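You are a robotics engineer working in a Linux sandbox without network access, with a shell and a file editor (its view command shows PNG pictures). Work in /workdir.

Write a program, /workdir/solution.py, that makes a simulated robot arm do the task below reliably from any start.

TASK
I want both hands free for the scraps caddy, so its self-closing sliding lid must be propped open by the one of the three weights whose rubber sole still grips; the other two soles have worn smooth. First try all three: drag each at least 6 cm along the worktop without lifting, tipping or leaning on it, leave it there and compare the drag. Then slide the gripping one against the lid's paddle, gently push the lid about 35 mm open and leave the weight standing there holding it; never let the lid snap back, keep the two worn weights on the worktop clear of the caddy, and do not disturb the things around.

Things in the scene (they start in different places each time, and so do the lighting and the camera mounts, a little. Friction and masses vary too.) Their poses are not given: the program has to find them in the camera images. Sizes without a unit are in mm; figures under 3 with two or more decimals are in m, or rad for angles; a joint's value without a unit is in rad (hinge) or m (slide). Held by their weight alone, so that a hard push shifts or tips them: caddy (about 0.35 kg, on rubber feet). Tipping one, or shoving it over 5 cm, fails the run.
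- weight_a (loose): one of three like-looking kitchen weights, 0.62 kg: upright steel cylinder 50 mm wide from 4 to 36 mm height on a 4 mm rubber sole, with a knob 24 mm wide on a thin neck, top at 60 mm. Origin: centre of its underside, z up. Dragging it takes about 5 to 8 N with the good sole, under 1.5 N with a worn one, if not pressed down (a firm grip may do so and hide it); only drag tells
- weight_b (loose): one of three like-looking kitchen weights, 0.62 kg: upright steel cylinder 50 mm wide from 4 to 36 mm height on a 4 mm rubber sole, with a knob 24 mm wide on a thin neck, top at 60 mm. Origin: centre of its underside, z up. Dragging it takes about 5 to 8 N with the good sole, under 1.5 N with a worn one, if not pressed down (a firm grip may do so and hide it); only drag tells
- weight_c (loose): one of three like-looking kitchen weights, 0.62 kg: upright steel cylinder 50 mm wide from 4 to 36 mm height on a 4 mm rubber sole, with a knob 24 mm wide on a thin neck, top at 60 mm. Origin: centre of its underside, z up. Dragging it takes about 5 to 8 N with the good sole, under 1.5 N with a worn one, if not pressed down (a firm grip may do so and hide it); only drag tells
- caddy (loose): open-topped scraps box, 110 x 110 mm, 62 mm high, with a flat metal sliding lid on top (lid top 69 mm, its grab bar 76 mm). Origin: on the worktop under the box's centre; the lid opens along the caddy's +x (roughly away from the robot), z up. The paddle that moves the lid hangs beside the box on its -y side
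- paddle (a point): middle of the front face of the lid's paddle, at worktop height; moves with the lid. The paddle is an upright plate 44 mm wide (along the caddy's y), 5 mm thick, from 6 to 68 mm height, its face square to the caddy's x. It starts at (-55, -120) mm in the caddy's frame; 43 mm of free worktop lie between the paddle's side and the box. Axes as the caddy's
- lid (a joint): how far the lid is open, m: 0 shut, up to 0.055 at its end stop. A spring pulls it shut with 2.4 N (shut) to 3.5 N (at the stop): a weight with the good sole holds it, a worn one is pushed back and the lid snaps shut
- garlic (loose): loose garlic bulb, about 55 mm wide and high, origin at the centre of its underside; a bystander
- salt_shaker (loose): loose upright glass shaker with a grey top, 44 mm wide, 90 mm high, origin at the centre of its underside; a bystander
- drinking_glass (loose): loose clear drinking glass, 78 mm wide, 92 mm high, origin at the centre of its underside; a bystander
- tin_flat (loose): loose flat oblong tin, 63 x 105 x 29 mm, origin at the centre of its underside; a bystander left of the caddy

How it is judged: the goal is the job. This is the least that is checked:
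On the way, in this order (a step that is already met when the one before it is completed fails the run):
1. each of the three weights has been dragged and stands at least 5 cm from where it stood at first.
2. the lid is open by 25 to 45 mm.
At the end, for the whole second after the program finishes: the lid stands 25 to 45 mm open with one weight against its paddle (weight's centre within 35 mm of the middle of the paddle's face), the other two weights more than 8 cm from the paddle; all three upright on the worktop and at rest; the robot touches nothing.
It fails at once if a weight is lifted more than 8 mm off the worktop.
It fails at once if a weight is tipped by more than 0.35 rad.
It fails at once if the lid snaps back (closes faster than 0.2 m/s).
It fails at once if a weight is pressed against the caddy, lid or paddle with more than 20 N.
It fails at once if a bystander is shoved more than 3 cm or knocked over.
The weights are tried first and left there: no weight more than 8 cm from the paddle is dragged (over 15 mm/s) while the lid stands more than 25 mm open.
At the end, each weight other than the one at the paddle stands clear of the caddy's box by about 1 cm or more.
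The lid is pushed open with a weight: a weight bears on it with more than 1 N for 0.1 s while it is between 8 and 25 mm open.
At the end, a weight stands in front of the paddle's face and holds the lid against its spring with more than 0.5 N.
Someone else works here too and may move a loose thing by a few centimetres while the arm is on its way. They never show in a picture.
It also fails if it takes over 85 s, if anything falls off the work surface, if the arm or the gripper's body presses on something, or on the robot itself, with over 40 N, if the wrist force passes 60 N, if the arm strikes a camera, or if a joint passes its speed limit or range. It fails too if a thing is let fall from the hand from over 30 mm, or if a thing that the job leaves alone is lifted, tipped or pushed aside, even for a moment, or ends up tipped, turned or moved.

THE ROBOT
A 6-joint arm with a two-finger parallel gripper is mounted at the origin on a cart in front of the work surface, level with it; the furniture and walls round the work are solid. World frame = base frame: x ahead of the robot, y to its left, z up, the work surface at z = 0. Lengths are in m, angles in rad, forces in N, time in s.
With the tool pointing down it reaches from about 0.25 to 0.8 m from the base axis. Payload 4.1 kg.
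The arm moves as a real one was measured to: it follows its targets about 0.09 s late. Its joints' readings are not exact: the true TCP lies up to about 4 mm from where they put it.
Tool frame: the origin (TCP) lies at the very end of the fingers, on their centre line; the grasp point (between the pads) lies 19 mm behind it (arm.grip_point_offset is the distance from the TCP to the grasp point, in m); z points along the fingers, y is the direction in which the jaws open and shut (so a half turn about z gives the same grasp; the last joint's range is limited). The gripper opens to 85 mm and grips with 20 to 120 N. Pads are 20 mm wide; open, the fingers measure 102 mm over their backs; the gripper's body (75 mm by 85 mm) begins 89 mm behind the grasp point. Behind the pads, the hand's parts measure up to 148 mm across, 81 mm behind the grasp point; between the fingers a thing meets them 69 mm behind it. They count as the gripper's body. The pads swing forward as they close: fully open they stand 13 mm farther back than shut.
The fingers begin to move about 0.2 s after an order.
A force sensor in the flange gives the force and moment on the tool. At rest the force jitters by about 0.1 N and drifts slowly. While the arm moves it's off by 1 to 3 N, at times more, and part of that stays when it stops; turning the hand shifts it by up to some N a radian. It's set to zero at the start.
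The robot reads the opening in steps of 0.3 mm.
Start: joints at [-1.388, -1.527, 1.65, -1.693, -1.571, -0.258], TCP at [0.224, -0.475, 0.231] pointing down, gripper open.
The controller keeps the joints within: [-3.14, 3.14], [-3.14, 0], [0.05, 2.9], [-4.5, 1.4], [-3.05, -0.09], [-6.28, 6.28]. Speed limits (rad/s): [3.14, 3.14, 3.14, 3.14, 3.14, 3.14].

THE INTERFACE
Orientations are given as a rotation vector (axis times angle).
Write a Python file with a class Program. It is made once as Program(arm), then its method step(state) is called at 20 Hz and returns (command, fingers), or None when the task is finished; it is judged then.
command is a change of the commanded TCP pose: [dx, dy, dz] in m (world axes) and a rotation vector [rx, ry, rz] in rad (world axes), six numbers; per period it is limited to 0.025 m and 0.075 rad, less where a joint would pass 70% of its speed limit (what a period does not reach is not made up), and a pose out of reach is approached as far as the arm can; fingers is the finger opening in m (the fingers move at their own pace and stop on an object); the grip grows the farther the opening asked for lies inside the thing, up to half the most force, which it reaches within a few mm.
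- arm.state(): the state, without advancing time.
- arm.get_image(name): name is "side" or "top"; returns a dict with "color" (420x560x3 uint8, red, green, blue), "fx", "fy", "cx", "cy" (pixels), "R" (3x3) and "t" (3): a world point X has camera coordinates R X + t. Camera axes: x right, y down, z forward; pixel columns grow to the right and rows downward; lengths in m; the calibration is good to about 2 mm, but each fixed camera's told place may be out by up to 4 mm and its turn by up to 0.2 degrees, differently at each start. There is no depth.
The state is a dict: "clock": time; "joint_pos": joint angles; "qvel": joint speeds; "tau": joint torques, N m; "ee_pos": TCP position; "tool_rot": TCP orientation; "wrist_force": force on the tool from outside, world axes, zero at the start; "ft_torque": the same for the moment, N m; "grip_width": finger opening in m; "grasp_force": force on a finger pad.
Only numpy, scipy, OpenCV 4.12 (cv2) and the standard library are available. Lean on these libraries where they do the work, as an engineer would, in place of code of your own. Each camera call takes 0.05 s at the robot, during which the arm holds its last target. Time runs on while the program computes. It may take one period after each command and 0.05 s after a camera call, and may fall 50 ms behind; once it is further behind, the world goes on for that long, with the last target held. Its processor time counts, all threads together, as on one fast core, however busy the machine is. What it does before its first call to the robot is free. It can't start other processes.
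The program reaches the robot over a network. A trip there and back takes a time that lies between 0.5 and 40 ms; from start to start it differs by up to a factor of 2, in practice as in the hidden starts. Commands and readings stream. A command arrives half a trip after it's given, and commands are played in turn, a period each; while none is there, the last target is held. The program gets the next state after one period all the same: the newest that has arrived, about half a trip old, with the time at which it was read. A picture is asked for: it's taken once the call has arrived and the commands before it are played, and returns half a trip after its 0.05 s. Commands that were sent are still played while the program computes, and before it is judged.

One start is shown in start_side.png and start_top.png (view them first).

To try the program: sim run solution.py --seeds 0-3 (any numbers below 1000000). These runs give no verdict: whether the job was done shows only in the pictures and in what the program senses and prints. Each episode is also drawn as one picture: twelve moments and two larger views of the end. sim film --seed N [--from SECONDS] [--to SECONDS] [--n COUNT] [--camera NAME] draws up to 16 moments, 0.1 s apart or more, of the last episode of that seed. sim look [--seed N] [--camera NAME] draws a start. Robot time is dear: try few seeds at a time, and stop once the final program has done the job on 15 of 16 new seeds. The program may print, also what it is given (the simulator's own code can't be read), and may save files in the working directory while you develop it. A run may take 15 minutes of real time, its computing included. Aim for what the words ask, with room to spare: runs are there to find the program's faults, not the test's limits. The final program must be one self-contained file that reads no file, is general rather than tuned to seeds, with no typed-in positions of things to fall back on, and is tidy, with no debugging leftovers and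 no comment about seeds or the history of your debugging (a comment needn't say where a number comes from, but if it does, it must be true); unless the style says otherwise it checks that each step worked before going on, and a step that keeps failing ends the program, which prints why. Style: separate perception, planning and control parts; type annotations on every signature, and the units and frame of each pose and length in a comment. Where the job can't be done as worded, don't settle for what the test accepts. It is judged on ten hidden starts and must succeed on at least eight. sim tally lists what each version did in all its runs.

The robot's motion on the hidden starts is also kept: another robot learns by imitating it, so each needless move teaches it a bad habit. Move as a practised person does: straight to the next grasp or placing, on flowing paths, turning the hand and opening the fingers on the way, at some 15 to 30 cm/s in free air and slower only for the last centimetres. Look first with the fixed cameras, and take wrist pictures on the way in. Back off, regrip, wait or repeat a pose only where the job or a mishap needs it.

View /workdir/start_side.png

View /workdir/start_top.png

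```bash
cd /workdir; ls -la; sim --help; sim run --help; sim look --help; sim film --help; nproc; python3 -V; python3 -c "import matplotlib"
```

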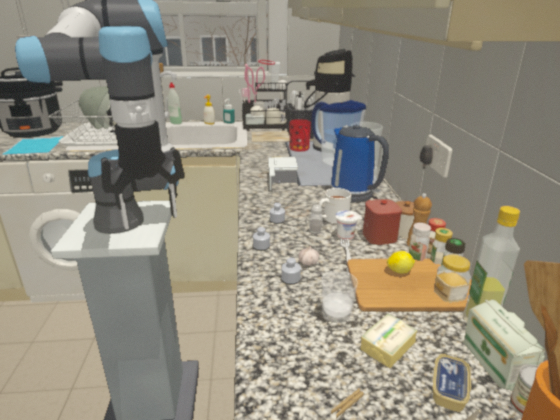

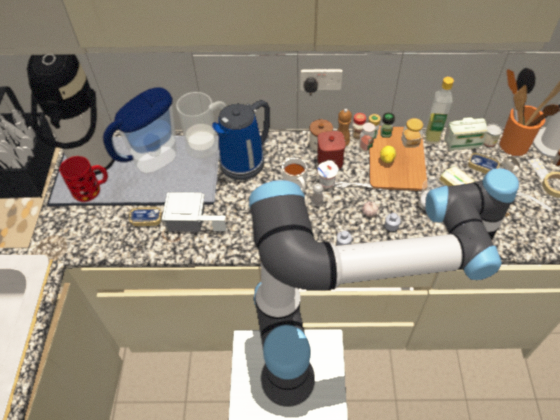

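```text
total 740
drwxr-xr-x  3 agent agent   4096 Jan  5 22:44 .
drwxr-xr-x 23 root  root    4096 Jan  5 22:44 ..
drwxr-xr-x  2 agent agent   4096 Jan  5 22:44 pics
-rw-r--r--  1 agent agent 364812 Jan  1  1970 start_side.png
-rw-r--r--  1 agent agent 375625 Jan  1  1970 start_top.png
usage: sim [-h] {run,look,film,tally} ...

positional arguments:
  {run,look,film,tally}

options:
  -h, --help            show this help message and exit
usage: sim run [-h] [--seeds SEEDS] [--film] program

positional arguments:
  program

options:
  -h, --help     show this help message and exit
  --seeds SEEDS
  --film
usage: sim look [-h] [--seed SEED] [--camera CAMERA]

options:
  -h, --help       show this help message and exit
  --seed SEED
  --camera CAMERA
usage: sim film [-h] [--seed SEED] [--from START] [--to STOP] [--n N]
                [--camera CAMERA]

options:
  -h, --help       show this help message and exit
  --seed SEED
  --from START
  --to STOP
  --n N
  --camera CAMERA
4
Python 3.13.15
Traceback (most recent call last):
  File "<string>", line 1, in <module>
    import matplotlib
ModuleNotFoundError: No module named 'matplotlib'
```

```bash
cd /workdir; ls pics; sim tally; python3 -c "
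import cv2
a=cv2.imread('start_side.png');b=cv2.imread('start_top.png')
cv2.imwrite('/tmp/a.png',cv2.resize(a[135:335,220:400],None,fx=5,fy=5,interpolation=cv2.INTER_CUBIC))
cv2.imwrite('/tmp/b.png',cv2.resize(b[150:280,110:450],None,fx=4,fy=4,interpolation=cv2.INTER_CUBIC))"
sim look --seed 1; ls pics
```

View /tmp/a.png

View /tmp/b.png

```text
no runs yet
picture: /workdir/pics/look_1.png
look_1.png
```

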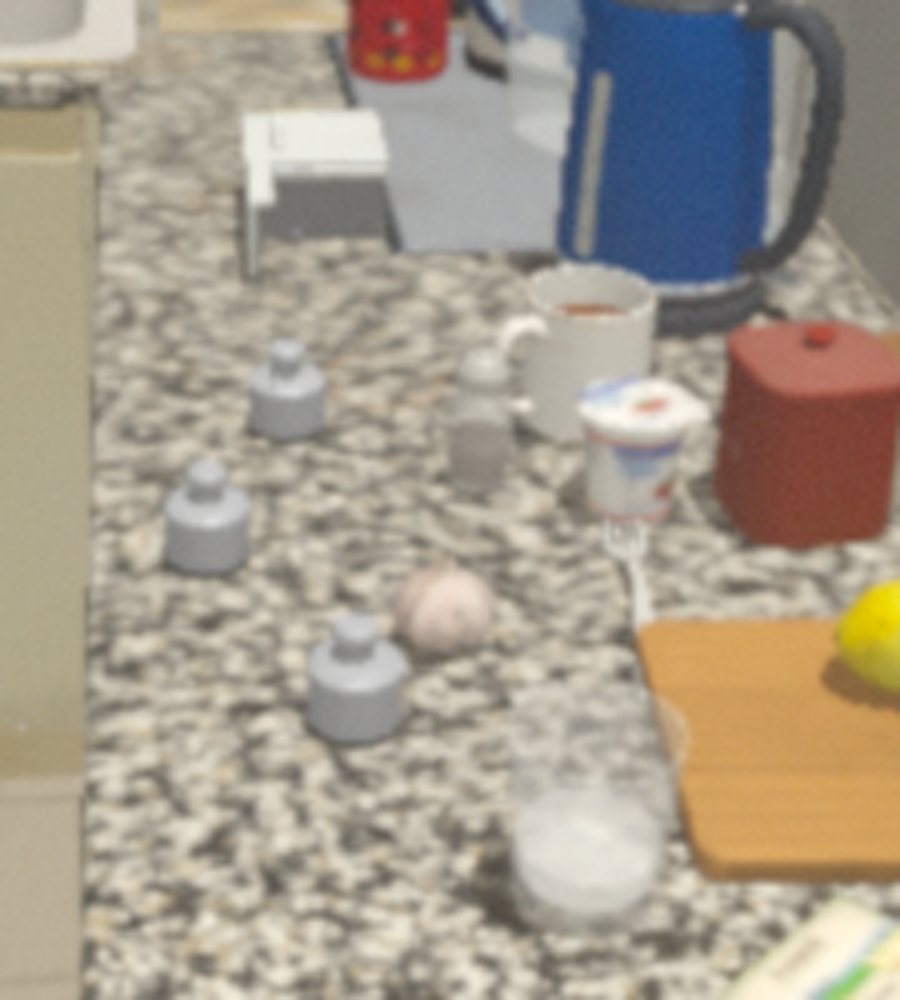

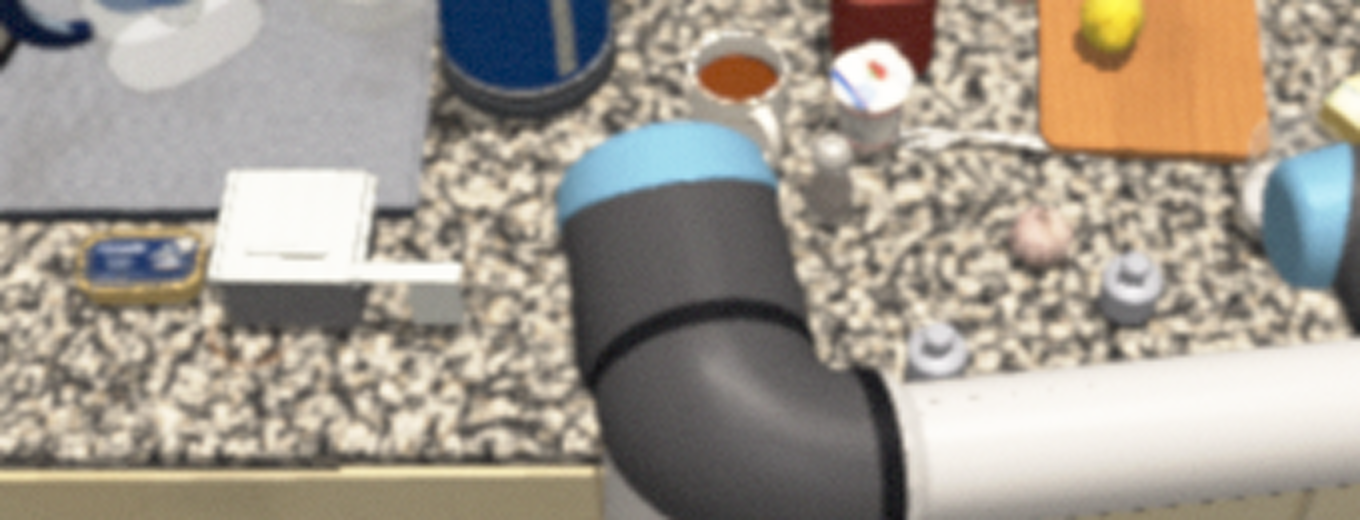

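```bash
cd /workdir; mkdir -p data; cat > cap.py <<'E'
import pickle,time,os,numpy as np
class Program:
    def __init__(s,arm): s.arm=arm
    def step(s,st):
        d={n:s.arm.get_image(n) for n in('side','top')}
        d['side2']=s.arm.get_image('side')
        d['state']=st
        k=len(os.listdir('/workdir/data'))
        f='/workdir/data/c_%d.pkl'%time.time_ns()
        pickle.dump(d,open(f,'wb'))
        print(f,[x for x in dir(s.arm) if x[0]!='_'],s.arm.grip_point_offset)
        for n in('side','top'):
            i=d[n];print(n,i['fx'],i['cx'],i['cy'],-np.array(i['R']).T@i['t'])
        if k==0: print(st)
        return None
E
sim run cap.py --seeds 0-7; ls -la data pics
```

View /workdir/pics/look_1.png

```text
seed 0: ran (1.49 s)
  peaks (forces smoothed over 0.04 s; joint_speed as a share of its limit): {'wrist_N': 0.02, 'joint_speed': 0.0}
  printed:
    /workdir/data/c_1799215932715095857.pkl ['Unreachable', 'get_image', 'grip_point_offset', 'state'] 0.0188
    side 408.9936542109553 283.40574025882387 204.65573406076132 [ 0.41469839 -1.20716797  0.60669725]
    top 549.8696311479823 290.7190191814265 214.43767874278387 [-0.50412675  0.02250182  1.50276153]
seed 1: ran (1.48 s)
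  peaks (forces smoothed over 0.04 s; joint_speed as a share of its limit): {'wrist_N': 0.02, 'joint_speed': 0.0}
  printed:
    /workdir/data/c_1799215931985777845.pkl ['Unreachable', 'get_image', 'grip_point_offset', 'state'] 0.0188
    side 408.9936542109553 283.40574025882387 204.65573406076132 [ 0.43222489 -1.20196847  0.62965946]
    top 549.8696311479823 290.7190191814265 214.43767874278387 [-0.50187697  0.01105626  1.49986577]
    {'clock': 0.0, 'joint_pos': array([-1.3881  , -1.527096,  1.649604, -1.6932  , -1.5708  , -0.258096]), 'qvel': array([-3.76492016e-04,  7.09060915e-05, -5.82300946e-04, -2.25495732e-04,
            8.25044032e-04,  8.28521793e-04]), 'tau': array([  0.06015678, -24.60077759, -22.92917787,  -2.57078259,
             0.0528316 ,   0.05491786]), 'ee_pos': array([ 0.22398978, -0.47480374,  0.23115472]), 'tool_rot': array([-2.65328748e+00,  1.68202408e+00,  1.15656109e-04]), 'wrist_force': array([0., 0., 0.]), 'ft_torque': array([0.01332972, 0.00888597, 0.00502278]), 'grasp_force': 0.0, 'grip_width': 0.08526}
seed 2: ran (1.49 s)
  peaks (forces smoothed over 0.04 s; joint_speed as a share of its limit): {'wrist_N': 0.02, 'joint_speed': 0.0}
  printed:
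    /workdir/data/c_1799215933272338156.pkl ['Unreachable', 'get_image', 'grip_point_offset', 'state'] 0.0188
    side 408.9936542109553 283.40574025882387 204.65573406076132 [ 0.43675066 -1.20825322  0.62439279]
    top 549.8696311479823 290.7190191814265 214.43767874278387 [-0.51735833  0.00448816  1.52650024]
seed 3: ran (1.52 s)
  peaks (forces smoothed over 0.04 s; joint_speed as a share of its limit): {'wrist_N': 0.02, 'joint_speed': 0.0}
  printed:
    /workdir/data/c_1799215932414264632.pkl ['Unreachable', 'get_image', 'grip_point_offset', 'state'] 0.0188
    side 408.9936542109553 283.40574025882387 204.65573406076132 [ 0.41435703 -1.21160299  0.62074002]
    top 549.8696311479823 290.7190191814265 214.43767874278387 [-0.5018753   0.00393753  1.52183907]
seed 4: ran (1.51 s)
  peaks (forces smoothed over 0.04 s; joint_speed as a share of its limit): {'wrist_N': 0.02, 'joint_speed': 0.0}
  printed:
    /workdir/data/c_1799215938302318793.pkl ['Unreachable', 'get_image', 'grip_point_offset', 'state'] 0.0188
    side 408.9936542109553 283.40574025882387 204.65573406076132 [ 0.42133443 -1.20000947  0.63016573]
    top 549.8696311479823 290.7190191814265 214.43767874278387 [-0.50009703  0.00955336  1.49733764]
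seed 5: ran (1.52 s)
  peaks (forces smoothed over 0.04 s; joint_speed as a share of its limit): {'wrist_N': 0.02, 'joint_speed': 0.0}
  printed:
    /workdir/data/c_1799215938653812035.pkl ['Unreachable', 'get_image', 'grip_point_offset', 'state'] 0.0188
    side 408.9936542109553 283.40574025882387 204.65573406076132 [ 0.44428104 -1.21196641  0.61442992]
    top 549.8696311479823 290.7190191814265 214.43767874278387 [-0.52630624  0.01010026  1.52675821]
seed 6: ran (1.52 s)
  peaks (forces smoothed over 0.04 s; joint_speed as a share of its limit): {'wrist_N': 0.02, 'joint_speed': 0.0}
  printed:
    /workdir/data/c_1799215938846273222.pkl ['Unreachable', 'get_image', 'grip_point_offset', 'state'] 0.0188
    side 408.9936542109553 283.40574025882387 204.65573406076132 [ 0.41836696 -1.21410539  0.62934159]
    top 549.8696311479823 290.7190191814265 214.43767874278387 [-0.51764181 -0.00912264  1.52622572]
seed 7: ran (1.49 s)
  peaks (forces smoothed over 0.04 s; joint_speed as a share of its limit): {'wrist_N': 0.02, 'joint_speed': 0.0}
  printed:
    /workdir/data/c_1799215939852192282.pkl ['Unreachable', 'get_image', 'grip_point_offset', 'state'] 0.0188
    side 408.9936542109553 283.40574025882387 204.65573406076132 [ 0.41698765 -1.22729784  0.5997343 ]
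    top 549.8696311479823 290.7190191814265 214.43767874278387 [-0.50005418  0.02103887  1.49606911]
8 run
data:
total 16584
drwxr-xr-x 2 agent agent    4096 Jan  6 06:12 .
drwxr-xr-x 4 agent agent    4096 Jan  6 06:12 ..
-rw-r--r-- 1 agent agent 2118376 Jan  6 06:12 c_1799215931985777845.pkl
-rw-r--r-- 1 agent agent 2118376 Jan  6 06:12 c_1799215932414264632.pkl
-rw-r--r-- 1 agent agent 2118376 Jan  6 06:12 c_1799215932715095857.pkl
-rw-r--r-- 1 agent agent 2118376 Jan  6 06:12 c_1799215933272338156.pkl
-rw-r--r-- 1 agent agent 2118376 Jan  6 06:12 c_1799215938302318793.pkl
-rw-r--r-- 1 agent agent 2118376 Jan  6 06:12 c_1799215938653812035.pkl
-rw-r--r-- 1 agent agent 2118376 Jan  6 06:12 c_1799215938846273222.pkl
-rw-r--r-- 1 agent agent 2118376 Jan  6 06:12 c_1799215939852192282.pkl

pics:
total 380
drwxr-xr-x 2 agent agent   4096 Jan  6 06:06 .
drwxr-xr-x 4 agent agent   4096 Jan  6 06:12 ..
-rw-r--r-- 1 agent agent 378790 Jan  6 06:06 look_1.png
```

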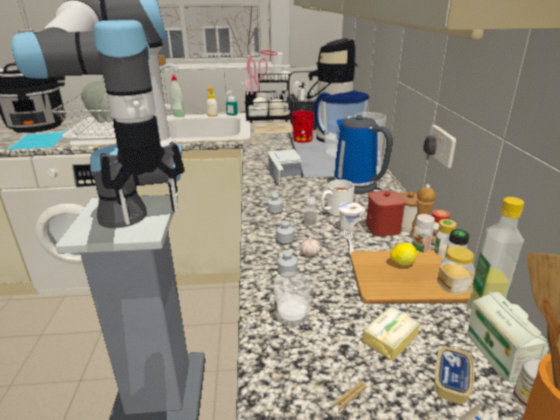

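```bash
cd /workdir/data; mv c_1799215932715095857.pkl s0.pkl; mv c_1799215931985777845.pkl s1.pkl; mv c_1799215933272338156.pkl s2.pkl; mv c_1799215932414264632.pkl s3.pkl; mv c_1799215938302318793.pkl s4.pkl; mv c_1799215938653812035.pkl s5.pkl; mv c_1799215938846273222.pkl s6.pkl; mv c_1799215939852192282.pkl s7.pkl; cd ..
cat > util.py <<'E'
import pickle,numpy as np,cv2
def load(k): return pickle.load(open(f'/workdir/data/s{k}.pkl','rb'))
def proj(i,X):
    c=np.asarray(X)@np.array(i['R']).T+i['t']
    return np.stack([i['fx']*c[...,0]/c[...,2]+i['cx'],i['fy']*c[...,1]/c[...,2]+i['cy']],-1)
def ortho(i,z=0,res=.001,x=(.28,.8),y=(-.62,.58),grid=True):
    X,Y=np.meshgrid(np.arange(x[1],x[0],-res),np.arange(y[1],y[0],-res),indexing='ij')
    p=proj(i,np.stack([X,Y,X*0+z],-1)).astype('f4')
    o=cv2.remap(i['color'][...,::-1].copy(),p[...,0],p[...,1],cv2.INTER_CUBIC)
    if grid:
      for a in np.arange(.3,.8,.1):
        for b in np.arange(-.6,.6,.1):
            cv2.circle(o,(int((y[1]-b)/res),int((x[1]-a)/res)),3 if abs(b)>.01 else 5,(0,0,255) if abs(a-.5)>.01 else (0,255,0),-1)
    return o
def tile(l,n):
    l=list(l)
    while len(l)%n:l.append(l[0]*0)
    return np.vstack([np.hstack(l[i:i+n]) for i in range(0,len(l),n)])
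def up(a,f): return cv2.resize(a,None,fx=f,fy=f,interpolation=cv2.INTER_CUBIC)
E
python3 -c "
from util import *
D=[load(k) for k in range(8)]
cv2.imwrite('/tmp/a.png',tile([up(d['side']['color'][130:340,225:375,::-1],3) for d in D],4))
cv2.imwrite('/tmp/b.png',tile([ortho(d['top'],res=.0014) for d in D],2))
"
```

View /tmp/a.png

View /tmp/b.png

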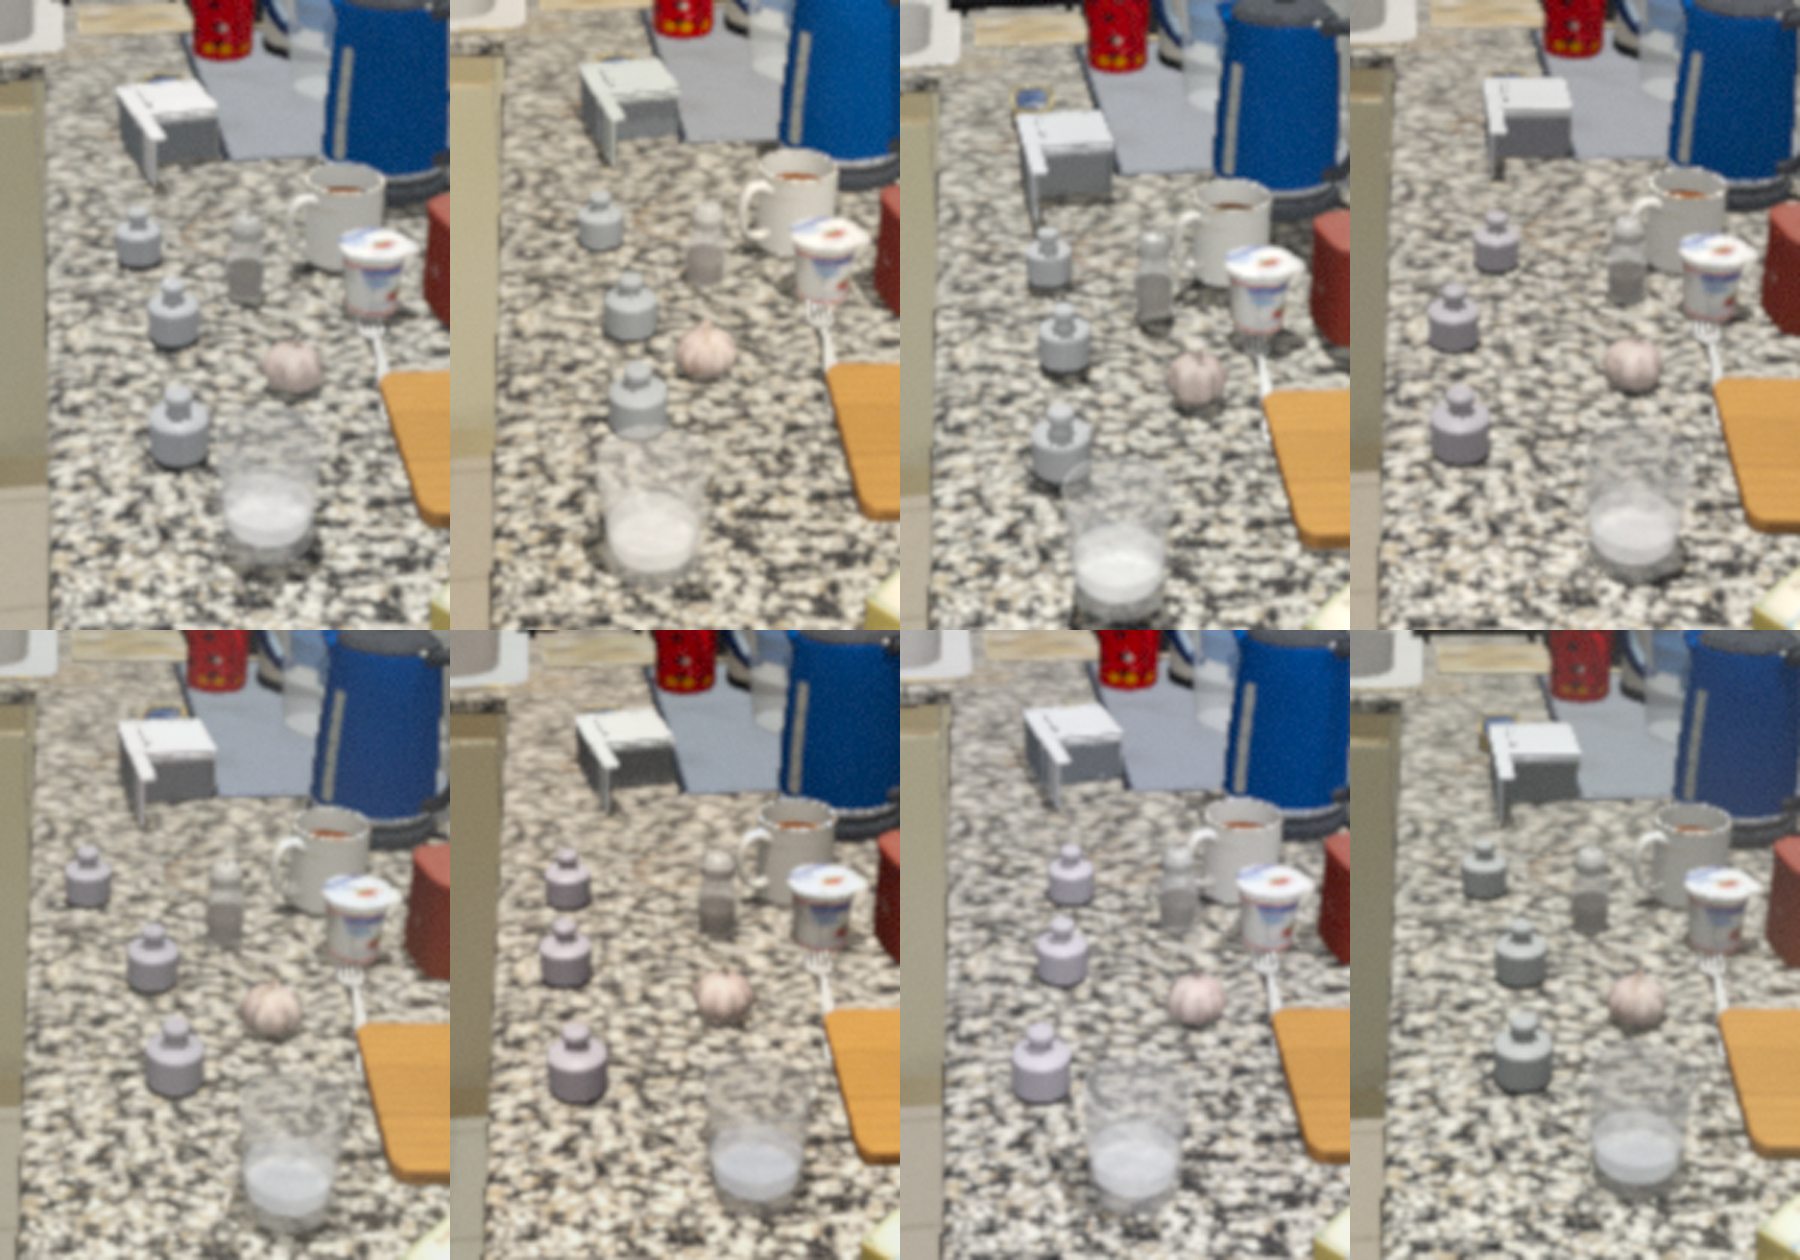

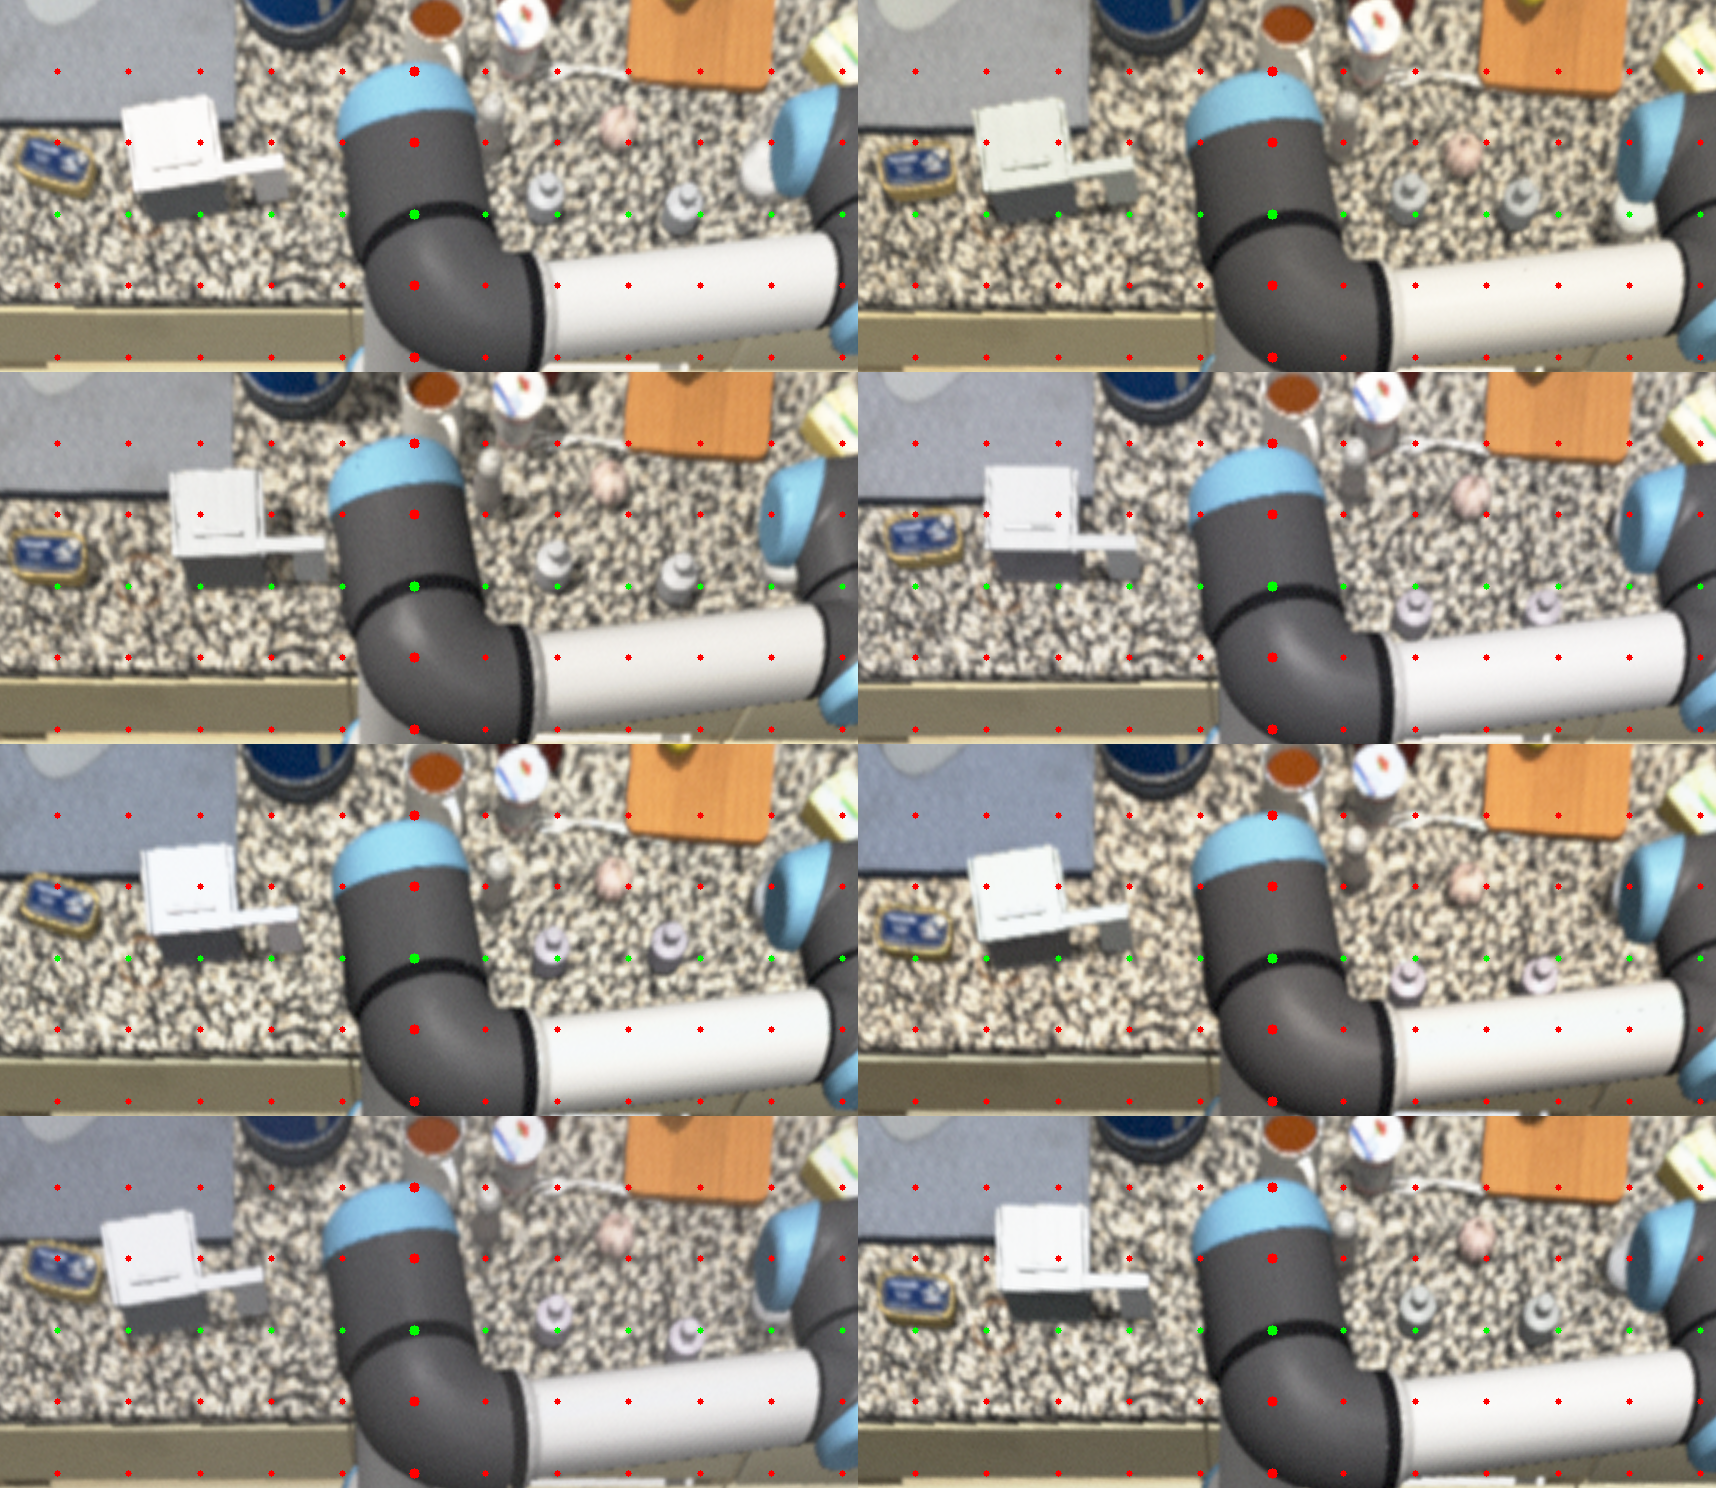

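```bash
cd /workdir; cat > f.py <<'E'
from util import *
def feats(i):
    c=i['color'].astype('f4')
    o=ortho(i,res=.004,x=(.39,.48),y=(.1,.5),grid=False).reshape(-1,3)[:,::-1].astype('f4')
    g=o.mean(0); c=c/g; o=o/g
    L=c.mean(2); print(g,np.polyfit(o.mean(1),o[:,2]-o[:,0],2),np.std(o[:,2]-o[:,0]),o.mean(1).std())
    b=c[...,2]-(c[...,0]+c[...,1])/2; r=c[...,0]-c[...,1]
    s=cv2.GaussianBlur(L,(0,0),.6)
    t=cv2.GaussianBlur(np.abs(s-cv2.GaussianBlur(L,(0,0),1.6)),(0,0),1.2)
    return [i['color'][...,::-1]]+[cv2.cvtColor(np.clip(a,0,255).astype('u1'),8) for a in(100+b*600,100+r*600,t*2000)]
A=[];B=[]
for k in (1,5,7):
    d=load(k)
    A+=[up(a[130:340,225:375],2.6) for a in feats(d['side'])]
    B+=[up(a[170:275,130:460],2.6) for a in feats(d['top'])]
cv2.imwrite('/tmp/a.png',tile(A,4));cv2.imwrite('/tmp/b.png',tile(B,2))
C=[]
for k in (0,2,7):
    d=load(k)
    for n,X,h in(('side',(.55,.27,.04),28),('top',(.55,.28,.04),42),('side',(.495,-.37,.03),21)):
        u,v=proj(d[n],X).astype(int);C.append(cv2.resize(d[n]['color'][v-h:v+h,u-h:u+h,::-1],(504,504),interpolation=cv2.INTER_CUBIC))
cv2.imwrite('/tmp/c.png',tile(C,3))
E
python3 f.py
```

View /tmp/a.png

View /tmp/b.png

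View /tmp/c.png

```text
[173.51305 165.18565 149.16739] [ 0.20122738 -0.33678185  0.1335081 ] 0.017158646 0.10084449
[168.98914 159.46652 140.01173] [ 0.20649268 -0.39873733  0.18062602] 0.03420476 0.23720634
[180.97217 170.48608 154.1913 ] [ 0.24206428 -0.37320094  0.12847227] 0.022534752 0.1049139
[181.5987 171.2087 153.4574] [ 0.42230536 -0.76407246  0.31999227] 0.043384552 0.22707203
[174.98434 171.21217 159.86304] [ 0.22995136 -0.39590979  0.16388993] 0.018689802 0.094844595
[174.23218 167.42609 154.64651] [ 0.23958973 -0.44327639  0.19025987] 0.033867404 0.23672988
```

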